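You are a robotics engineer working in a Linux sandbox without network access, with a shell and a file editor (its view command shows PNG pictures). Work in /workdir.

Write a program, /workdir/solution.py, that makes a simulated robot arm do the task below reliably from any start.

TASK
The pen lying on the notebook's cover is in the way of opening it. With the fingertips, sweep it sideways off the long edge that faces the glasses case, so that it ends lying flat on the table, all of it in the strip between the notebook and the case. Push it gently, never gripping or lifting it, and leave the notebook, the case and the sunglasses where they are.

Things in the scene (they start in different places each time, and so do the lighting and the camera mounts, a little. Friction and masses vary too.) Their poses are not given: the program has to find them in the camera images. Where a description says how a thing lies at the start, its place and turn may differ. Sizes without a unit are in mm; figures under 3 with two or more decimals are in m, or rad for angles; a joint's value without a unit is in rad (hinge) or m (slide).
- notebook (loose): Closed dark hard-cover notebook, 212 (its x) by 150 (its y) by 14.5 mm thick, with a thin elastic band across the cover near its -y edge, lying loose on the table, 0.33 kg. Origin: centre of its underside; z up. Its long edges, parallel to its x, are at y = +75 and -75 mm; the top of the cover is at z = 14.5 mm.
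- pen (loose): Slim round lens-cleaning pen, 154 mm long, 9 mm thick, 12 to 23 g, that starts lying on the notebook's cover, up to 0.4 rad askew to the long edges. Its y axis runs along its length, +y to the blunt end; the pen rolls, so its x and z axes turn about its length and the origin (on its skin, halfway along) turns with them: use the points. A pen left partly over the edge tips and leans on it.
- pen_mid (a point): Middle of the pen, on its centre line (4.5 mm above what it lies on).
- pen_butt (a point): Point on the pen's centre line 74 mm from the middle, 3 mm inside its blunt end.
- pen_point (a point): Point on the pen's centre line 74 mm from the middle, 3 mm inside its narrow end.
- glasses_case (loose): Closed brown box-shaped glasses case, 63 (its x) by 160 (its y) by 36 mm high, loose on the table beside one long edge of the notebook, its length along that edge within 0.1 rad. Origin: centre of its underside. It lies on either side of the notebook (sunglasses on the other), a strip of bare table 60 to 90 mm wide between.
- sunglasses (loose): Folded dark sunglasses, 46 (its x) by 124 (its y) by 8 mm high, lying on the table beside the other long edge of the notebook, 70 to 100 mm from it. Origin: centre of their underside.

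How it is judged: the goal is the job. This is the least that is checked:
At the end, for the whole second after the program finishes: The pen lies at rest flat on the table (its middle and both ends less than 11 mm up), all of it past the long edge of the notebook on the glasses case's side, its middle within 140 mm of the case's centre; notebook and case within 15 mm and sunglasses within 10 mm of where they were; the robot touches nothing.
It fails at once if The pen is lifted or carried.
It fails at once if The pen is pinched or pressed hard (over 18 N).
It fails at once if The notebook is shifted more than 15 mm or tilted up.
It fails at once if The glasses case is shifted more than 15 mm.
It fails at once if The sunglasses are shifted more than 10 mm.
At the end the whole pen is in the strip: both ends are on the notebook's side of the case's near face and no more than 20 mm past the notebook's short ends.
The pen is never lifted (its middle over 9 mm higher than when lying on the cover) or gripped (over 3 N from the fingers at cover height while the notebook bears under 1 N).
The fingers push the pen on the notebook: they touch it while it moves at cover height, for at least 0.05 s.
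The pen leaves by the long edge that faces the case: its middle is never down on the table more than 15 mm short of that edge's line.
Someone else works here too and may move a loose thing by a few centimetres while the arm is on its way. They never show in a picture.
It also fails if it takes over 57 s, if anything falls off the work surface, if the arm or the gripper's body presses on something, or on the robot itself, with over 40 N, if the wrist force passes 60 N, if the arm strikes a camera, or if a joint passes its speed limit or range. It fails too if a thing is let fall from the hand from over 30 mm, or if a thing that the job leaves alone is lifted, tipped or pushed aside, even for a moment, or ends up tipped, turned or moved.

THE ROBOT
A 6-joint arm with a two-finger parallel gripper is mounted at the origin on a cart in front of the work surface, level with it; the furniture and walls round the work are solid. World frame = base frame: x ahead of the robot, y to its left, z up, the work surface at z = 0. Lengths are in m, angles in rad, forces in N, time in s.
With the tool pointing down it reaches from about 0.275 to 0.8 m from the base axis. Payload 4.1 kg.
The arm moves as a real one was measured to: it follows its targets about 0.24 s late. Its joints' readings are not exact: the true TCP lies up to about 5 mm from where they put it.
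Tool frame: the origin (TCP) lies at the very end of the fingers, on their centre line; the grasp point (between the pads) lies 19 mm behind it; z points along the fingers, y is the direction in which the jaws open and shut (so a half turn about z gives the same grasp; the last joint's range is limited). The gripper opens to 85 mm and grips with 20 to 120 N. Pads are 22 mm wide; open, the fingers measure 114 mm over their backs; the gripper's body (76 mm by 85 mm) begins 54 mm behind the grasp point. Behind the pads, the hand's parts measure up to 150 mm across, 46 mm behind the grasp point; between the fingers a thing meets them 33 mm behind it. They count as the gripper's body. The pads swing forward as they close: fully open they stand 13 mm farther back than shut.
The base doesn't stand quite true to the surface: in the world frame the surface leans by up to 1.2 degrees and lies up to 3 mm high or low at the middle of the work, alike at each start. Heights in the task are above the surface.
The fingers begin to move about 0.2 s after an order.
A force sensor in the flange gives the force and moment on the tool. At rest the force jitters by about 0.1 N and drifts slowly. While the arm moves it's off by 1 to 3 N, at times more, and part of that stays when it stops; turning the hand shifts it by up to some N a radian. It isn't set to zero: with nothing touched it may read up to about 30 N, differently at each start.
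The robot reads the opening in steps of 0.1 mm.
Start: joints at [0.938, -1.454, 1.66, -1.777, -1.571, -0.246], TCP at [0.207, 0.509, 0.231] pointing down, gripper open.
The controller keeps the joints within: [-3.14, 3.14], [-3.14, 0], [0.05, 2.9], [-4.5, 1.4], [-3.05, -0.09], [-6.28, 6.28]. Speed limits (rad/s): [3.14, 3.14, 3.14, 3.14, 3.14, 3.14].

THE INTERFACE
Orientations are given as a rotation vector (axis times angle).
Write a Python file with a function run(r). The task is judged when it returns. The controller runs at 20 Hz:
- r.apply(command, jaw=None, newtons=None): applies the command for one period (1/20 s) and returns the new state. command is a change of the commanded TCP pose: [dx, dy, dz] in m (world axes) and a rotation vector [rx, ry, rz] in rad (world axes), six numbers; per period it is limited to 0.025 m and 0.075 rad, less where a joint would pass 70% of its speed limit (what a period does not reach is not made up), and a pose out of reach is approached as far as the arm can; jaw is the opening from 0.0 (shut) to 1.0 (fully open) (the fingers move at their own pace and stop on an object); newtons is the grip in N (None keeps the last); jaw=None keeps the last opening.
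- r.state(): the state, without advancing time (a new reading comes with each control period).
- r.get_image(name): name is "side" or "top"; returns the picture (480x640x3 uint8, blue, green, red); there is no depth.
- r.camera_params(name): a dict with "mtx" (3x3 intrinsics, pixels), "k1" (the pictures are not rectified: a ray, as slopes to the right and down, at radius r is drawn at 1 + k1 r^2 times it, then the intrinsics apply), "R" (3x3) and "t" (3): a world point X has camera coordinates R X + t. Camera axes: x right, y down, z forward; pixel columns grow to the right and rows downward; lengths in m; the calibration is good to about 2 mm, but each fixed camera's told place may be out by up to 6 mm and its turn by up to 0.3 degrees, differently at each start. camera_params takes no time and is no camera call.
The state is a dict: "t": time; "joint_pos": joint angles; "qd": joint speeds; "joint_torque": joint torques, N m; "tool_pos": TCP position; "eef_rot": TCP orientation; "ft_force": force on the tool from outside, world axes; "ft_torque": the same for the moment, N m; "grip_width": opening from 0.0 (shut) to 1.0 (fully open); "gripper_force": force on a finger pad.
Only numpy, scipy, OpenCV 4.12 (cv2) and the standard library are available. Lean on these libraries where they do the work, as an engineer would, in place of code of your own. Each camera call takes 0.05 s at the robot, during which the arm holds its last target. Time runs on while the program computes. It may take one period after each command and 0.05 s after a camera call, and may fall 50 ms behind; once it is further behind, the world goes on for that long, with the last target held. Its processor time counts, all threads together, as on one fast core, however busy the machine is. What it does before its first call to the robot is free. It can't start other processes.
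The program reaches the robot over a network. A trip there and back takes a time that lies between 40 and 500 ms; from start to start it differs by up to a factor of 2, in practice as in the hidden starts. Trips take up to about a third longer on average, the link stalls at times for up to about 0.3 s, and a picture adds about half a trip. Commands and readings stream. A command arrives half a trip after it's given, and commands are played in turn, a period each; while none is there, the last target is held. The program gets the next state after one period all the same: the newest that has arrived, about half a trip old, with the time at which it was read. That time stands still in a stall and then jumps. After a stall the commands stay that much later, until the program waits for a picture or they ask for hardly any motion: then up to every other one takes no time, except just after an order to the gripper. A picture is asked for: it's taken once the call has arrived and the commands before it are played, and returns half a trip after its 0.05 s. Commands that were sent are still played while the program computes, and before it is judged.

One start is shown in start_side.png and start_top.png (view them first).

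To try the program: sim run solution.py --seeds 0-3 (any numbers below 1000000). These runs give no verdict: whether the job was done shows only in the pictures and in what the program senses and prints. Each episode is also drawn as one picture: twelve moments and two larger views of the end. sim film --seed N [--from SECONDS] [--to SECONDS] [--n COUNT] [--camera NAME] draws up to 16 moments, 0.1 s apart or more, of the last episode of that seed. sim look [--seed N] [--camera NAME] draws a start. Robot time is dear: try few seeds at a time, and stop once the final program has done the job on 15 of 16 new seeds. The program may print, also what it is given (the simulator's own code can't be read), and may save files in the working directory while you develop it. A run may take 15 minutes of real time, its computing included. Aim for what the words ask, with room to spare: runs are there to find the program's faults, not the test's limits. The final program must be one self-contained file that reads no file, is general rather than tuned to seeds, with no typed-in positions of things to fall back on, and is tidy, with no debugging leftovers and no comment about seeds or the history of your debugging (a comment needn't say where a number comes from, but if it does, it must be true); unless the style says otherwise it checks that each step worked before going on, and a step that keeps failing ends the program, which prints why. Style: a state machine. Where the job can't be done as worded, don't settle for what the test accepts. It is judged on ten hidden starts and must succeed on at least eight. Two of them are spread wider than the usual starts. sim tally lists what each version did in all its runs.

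View /workdir/start_side.png

View /workdir/start_top.png

```bash
cd /workdir; ls -la; sim --help; sim run --help; sim look --help; sim film --help; nproc; python3 -c "import cv2,scipy,matplotlib; print(1)"
```

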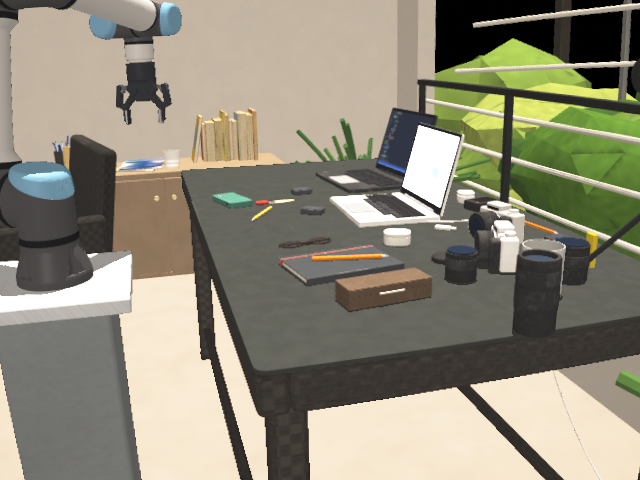

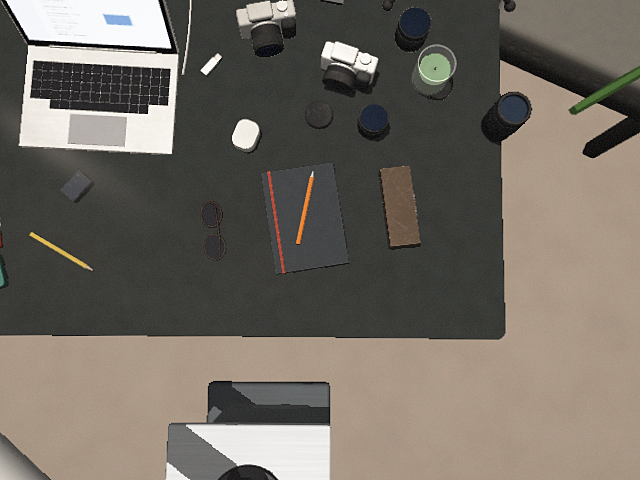

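```text
total 844
drwxr-xr-x  3 agent agent   4096 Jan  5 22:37 .
drwxr-xr-x 23 root  root    4096 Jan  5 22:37 ..
drwxr-xr-x  2 agent agent   4096 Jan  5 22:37 pics
-rw-r--r--  1 agent agent 357513 Jan  1  1970 start_side.png
-rw-r--r--  1 agent agent 488277 Jan  1  1970 start_top.png
usage: sim [-h] {run,look,film,tally} ...

positional arguments:
  {run,look,film,tally}

options:
  -h, --help            show this help message and exit
usage: sim run [-h] [--seeds SEEDS] [--film] program

positional arguments:
  program

options:
  -h, --help     show this help message and exit
  --seeds SEEDS
  --film
usage: sim look [-h] [--seed SEED] [--camera CAMERA]

options:
  -h, --help       show this help message and exit
  --seed SEED
  --camera CAMERA
usage: sim film [-h] [--seed SEED] [--from START] [--to STOP] [--n N]
                [--camera CAMERA]

options:
  -h, --help       show this help message and exit
  --seed SEED
  --from START
  --to STOP
  --n N
  --camera CAMERA
4
Traceback (most recent call last):
  File "<string>", line 1, in <module>
    import cv2,scipy,matplotlib; print(1)
    ^^^^^^^^^^^^^^^^^^^^^^^^^^^
ModuleNotFoundError: No module named 'matplotlib'
```

```bash
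cd /workdir; for s in 0 1 2 3 4 5 6 7 8 9 10 11; do sim look --seed $s --camera top; done; ls -la pics; sim tally
```

```text
picture: /workdir/pics/look_1.png
picture: /workdir/pics/look_2.png
picture: /workdir/pics/look_3.png
picture: /workdir/pics/look_4.png
picture: /workdir/pics/look_5.png
picture: /workdir/pics/look_6.png
picture: /workdir/pics/look_7.png
picture: /workdir/pics/look_8.png
picture: /workdir/pics/look_9.png
picture: /workdir/pics/look_10.png
picture: /workdir/pics/look_11.png
picture: /workdir/pics/look_12.png
total 5780
drwxr-xr-x 2 agent agent   4096 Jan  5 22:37 .
drwxr-xr-x 3 agent agent   4096 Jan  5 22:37 ..
-rw-r--r-- 1 agent agent 494876 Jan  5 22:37 look_1.png
-rw-r--r-- 1 agent agent 492624 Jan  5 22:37 look_10.png
-rw-r--r-- 1 agent agent 489506 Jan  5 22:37 look_11.png
-rw-r--r-- 1 agent agent 494911 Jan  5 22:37 look_12.png
-rw-r--r-- 1 agent agent 488460 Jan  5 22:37 look_2.png
-rw-r--r-- 1 agent agent 495892 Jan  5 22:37 look_3.png
-rw-r--r-- 1 agent agent 493360 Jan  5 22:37 look_4.png
-rw-r--r-- 1 agent agent 485877 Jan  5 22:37 look_5.png
-rw-r--r-- 1 agent agent 490030 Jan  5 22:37 look_6.png
-rw-r--r-- 1 agent agent 485159 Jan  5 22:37 look_7.png
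-rw-r--r-- 1 agent agent 486285 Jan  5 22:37 look_8.png
-rw-r--r-- 1 agent agent 489310 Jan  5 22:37 look_9.png
no runs yet
```

```bash
cd /workdir; python3 -c "
import cv2,numpy as np
I=[cv2.imread(f'pics/look_{i}.png') for i in range(1,13)]
print(I[0].shape)
I=[i[20:360,90:540] for i in I]
cv2.imwrite('m.png',np.vstack([np.hstack(I[k*4:k*4+4]) for k in range(3)]))"
```

View /workdir/m.png

```text
(480, 640, 3)
```

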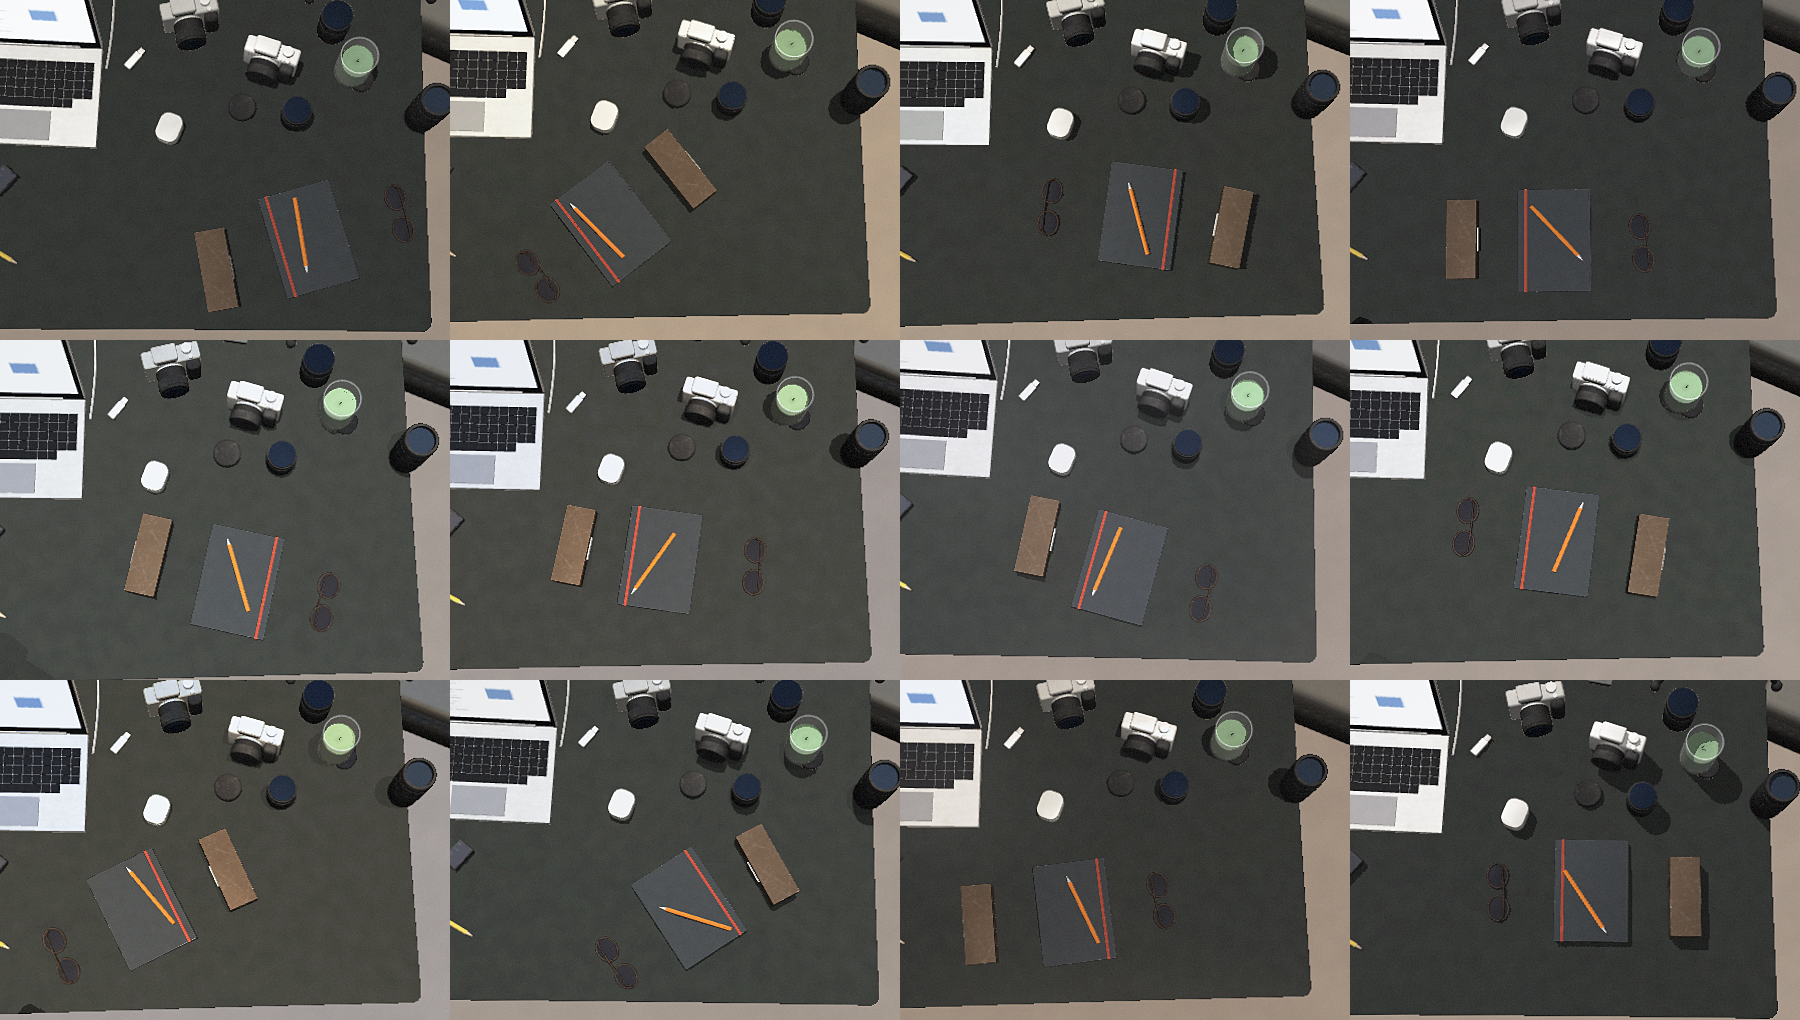

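```bash
cd /workdir; mkdir -p data; cat > probe.py <<'E'
import numpy as np, pickle, time
def run(r):
    s=r.state(); print(s)
    d={n:(r.get_image(n),r.camera_params(n)) for n in('top','side')}
    d['top2']=r.get_image('top')
    print(d['top'][1],d['side'][1], r.state()['t'])
    pickle.dump(d,open(f'data/p_{time.time():.3f}.pkl','wb'))
E
sim run probe.py --seeds 0-3; ls data pics
```

```text
seed 0: ran (2.46 s)
  peaks (forces smoothed over 0.04 s; joint_speed as a share of its limit): {'wrist_N': 0.02, 'joint_speed': 0.0}
  printed:
    {'t': 0.0, 'joint_pos': array([ 0.937896, -1.4535  ,  1.66002 , -1.777296, -1.5708  , -0.24612 ]), 'qd': array([ 0.00055501, -0.000613  , -0.00037444, -0.0005718 , -0.000902  ,
            0.00014705]), 'joint_torque': array([-2.23142688e-01, -2.73641483e+01, -2.27163968e+01, -2.55193284e+00,
           -9.81196086e-03,  9.16382928e-03]), 'tool_pos': array([0.20745386, 0.5093482 , 0.23129605]), 'eef_rot': array([ 2.60695358e+00,  1.75309224e+00, -2.80819771e-05]), 'ft_force': array([  7.10536406,  13.42485049, -22.47184611]), 'ft_torque': array([ 0.33093668, -0.41658659, -0.14280419]), 'gripper_force': 0.0, 'grip_width': 1.0}
    {'mtx': array([[661.39234153,   0.        , 315.78520787],
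           [  0.        , 661.39234153, 236.52847687],
           [  0.        ,   0.        ,   1.        ]]), 'k1': 0.07184610739905842, 'R': array([[ 0.0026974 , -0.99991374,  0.01285476],
           [-0.99117732, -0.00437685, -0.13247024],
           [ 0.13251508, -0.01238402, -0.99110362]]), 't': array([-0.09989427,  0.54737575,  1.28869503])} {'mtx': array([[672.39629572,   0.        , 330.13393686],
           [  0.        , 672.39629572, 246.92861085],
           [  0.        ,   0.        ,   1.        ]]), 'k1': -0.15568442132485774, 'R': array([[ 0.96267737, -0.26924084, -0.02759794],
           [-0.10577383, -0.28040564, -0.95403594],
           [ 0.24912682,  0.92134795, -0.2984188 ]]), 't': array([-0.54145806,  0.06994258,  1.30720165])} 1.0583
seed 1: ran (2.64 s)
  peaks (forces smoothed over 0.04 s; joint_speed as a share of its limit): {'wrist_N': 0.02, 'joint_speed': 0.0}
  printed:
    {'t': 0.0, 'joint_pos': array([ 0.937896, -1.4535  ,  1.659996, -1.777308, -1.5708  , -0.246096]), 'qd': array([-1.79821203e-04, -9.49928843e-05, -2.17710892e-04, -1.73770894e-04,
            1.14281222e-03,  1.07424234e-03]), 'joint_torque': array([-2.18171785e-01, -2.73942073e+01, -2.27050515e+01, -2.54852863e+00,
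            1.55186553e-02,  2.13411825e-02]), 'tool_pos': array([0.20746082, 0.50935769, 0.23130886]), 'eef_rot': array([-2.60698167e+00, -1.75306569e+00, -2.51174400e-05]), 'ft_force': array([  1.93518088, -12.96347159,  -5.79912587]), 'ft_torque': array([-0.12981433,  0.05895086, -0.15436345]), 'gripper_force': 0.0, 'grip_width': 1.0}
    {'mtx': array([[661.39234153,   0.        , 315.78520787],
           [  0.        , 661.39234153, 236.52847687],
           [  0.        ,   0.        ,   1.        ]]), 'k1': 0.07184610739905842, 'R': array([[-0.01910707, -0.99969919,  0.01537669],
           [-0.99395741,  0.01733015, -0.10838976],
           [ 0.10809068, -0.01735479, -0.99398955]]), 't': array([-0.10584489,  0.51709928,  1.2967782 ])} {'mtx': array([[672.39629572,   0.        , 330.13393686],
           [  0.        , 672.39629572, 246.92861085],
           [  0.        ,   0.        ,   1.        ]]), 'k1': -0.15568442132485774, 'R': array([[ 0.96647335, -0.25627269, -0.01592372],
           [-0.09930063, -0.31585831, -0.94359574],
           [ 0.23678818,  0.91354137, -0.33071668]]), 't': array([-0.54560707,  0.04196322,  1.31219716])} 1.1833
seed 2: ran (2.59 s)
  peaks (forces smoothed over 0.04 s; joint_speed as a share of its limit): {'wrist_N': 0.02, 'joint_speed': 0.0}
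  printed:
    {'t': 0.0, 'joint_pos': array([ 0.93792 , -1.453488,  1.660008, -1.777296, -1.570812, -0.246084]), 'qd': array([-0.00031233, -0.00075845,  0.00136545,  0.00025385,  0.00062792,
           -0.00063431]), 'joint_torque': array([-2.23060340e-01, -2.74144133e+01, -2.27172926e+01, -2.55238982e+00,
           -7.73197747e-03, -1.65174342e-02]), 'tool_pos': array([0.20744728, 0.50935532, 0.23129546]), 'eef_rot': array([ 2.60695473e+00,  1.75307030e+00, -2.16902939e-05]), 'ft_force': array([ -0.53332082,  -4.80409053, -19.32868709]), 'ft_torque': array([ 0.17432823,  0.26059059, -0.06761502]), 'gripper_force': 0.0, 'grip_width': 1.0}
    {'mtx': array([[661.39234153,   0.        , 315.78520787],
           [  0.        , 661.39234153, 236.52847687],
           [  0.        ,   0.        ,   1.        ]]), 'k1': 0.07184610739905842, 'R': array([[-0.02921288, -0.99956433,  0.00421408],
           [-0.99126103,  0.02842714, -0.1288156 ],
           [ 0.12863968, -0.00794033, -0.99165961]]), 't': array([-0.09476706,  0.53521455,  1.31736922])} {'mtx': array([[672.39629572,   0.        , 330.13393686],
           [  0.        , 672.39629572, 246.92861085],
           [  0.        ,   0.        ,   1.        ]]), 'k1': -0.15568442132485774, 'R': array([[ 0.96599517, -0.25758561, -0.02242752],
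           [-0.09720257, -0.28140829, -0.95465231],
           [ 0.23959341,  0.92436953, -0.29687703]]), 't': array([-0.5505089 ,  0.08667087,  1.31225515])} 1.1167
seed 3: ran (2.3 s)
  peaks (forces smoothed over 0.04 s; joint_speed as a share of its limit): {'wrist_N': 0.02, 'joint_speed': 0.0}
  printed:
    {'t': 0.0, 'joint_pos': array([ 0.937908, -1.4535  ,  1.659996, -1.777296, -1.570788, -0.246096]), 'qd': array([-0.00048733,  0.00024862,  0.000806  ,  0.00046538, -0.00022588,
           -0.00038476]), 'joint_torque': array([-2.42246004e-01, -2.74483614e+01, -2.27224569e+01, -2.52667264e+00,
            3.08507026e-03, -3.29259583e-03]), 'tool_pos': array([0.20745013, 0.50935948, 0.23130766]), 'eef_rot': array([-2.60696515e+00, -1.75307731e+00, -9.93437040e-07]), 'ft_force': array([6.38682046, 0.09615628, 0.8344231 ]), 'ft_torque': array([-0.00376416, -0.08413861, -0.03467343]), 'gripper_force': 0.0, 'grip_width': 1.0}
    {'mtx': array([[661.39234153,   0.        , 315.78520787],
           [  0.        , 661.39234153, 236.52847687],
           [  0.        ,   0.        ,   1.        ]]), 'k1': 0.07184610739905842, 'R': array([[-0.01241433, -0.99990041,  0.00671163],
           [-0.99323557,  0.01155604, -0.11554032],
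           [ 0.11545125, -0.00810058, -0.99328012]]), 't': array([-0.10451346,  0.53048762,  1.31737488])} {'mtx': array([[672.39629572,   0.        , 330.13393686],
           [  0.        , 672.39629572, 246.92861085],
           [  0.        ,   0.        ,   1.        ]]), 'k1': -0.15568442132485774, 'R': array([[ 0.96562548, -0.25891783,  0.02299998],
           [-0.0608144 , -0.31105668, -0.94844365],
           [ 0.25272327,  0.91444262, -0.31611019]]), 't': array([-0.55138589,  0.0310551 ,  1.31206646])} 0.9083
4 run
data:
p_1799188678.263.pkl
p_1799188678.474.pkl
p_1799188678.736.pkl
p_1799188678.866.pkl

pics:
look_1.png
look_10.png
look_11.png
look_12.png
look_2.png
look_3.png
look_4.png
look_5.png
look_6.png
look_7.png
look_8.png
look_9.png
```

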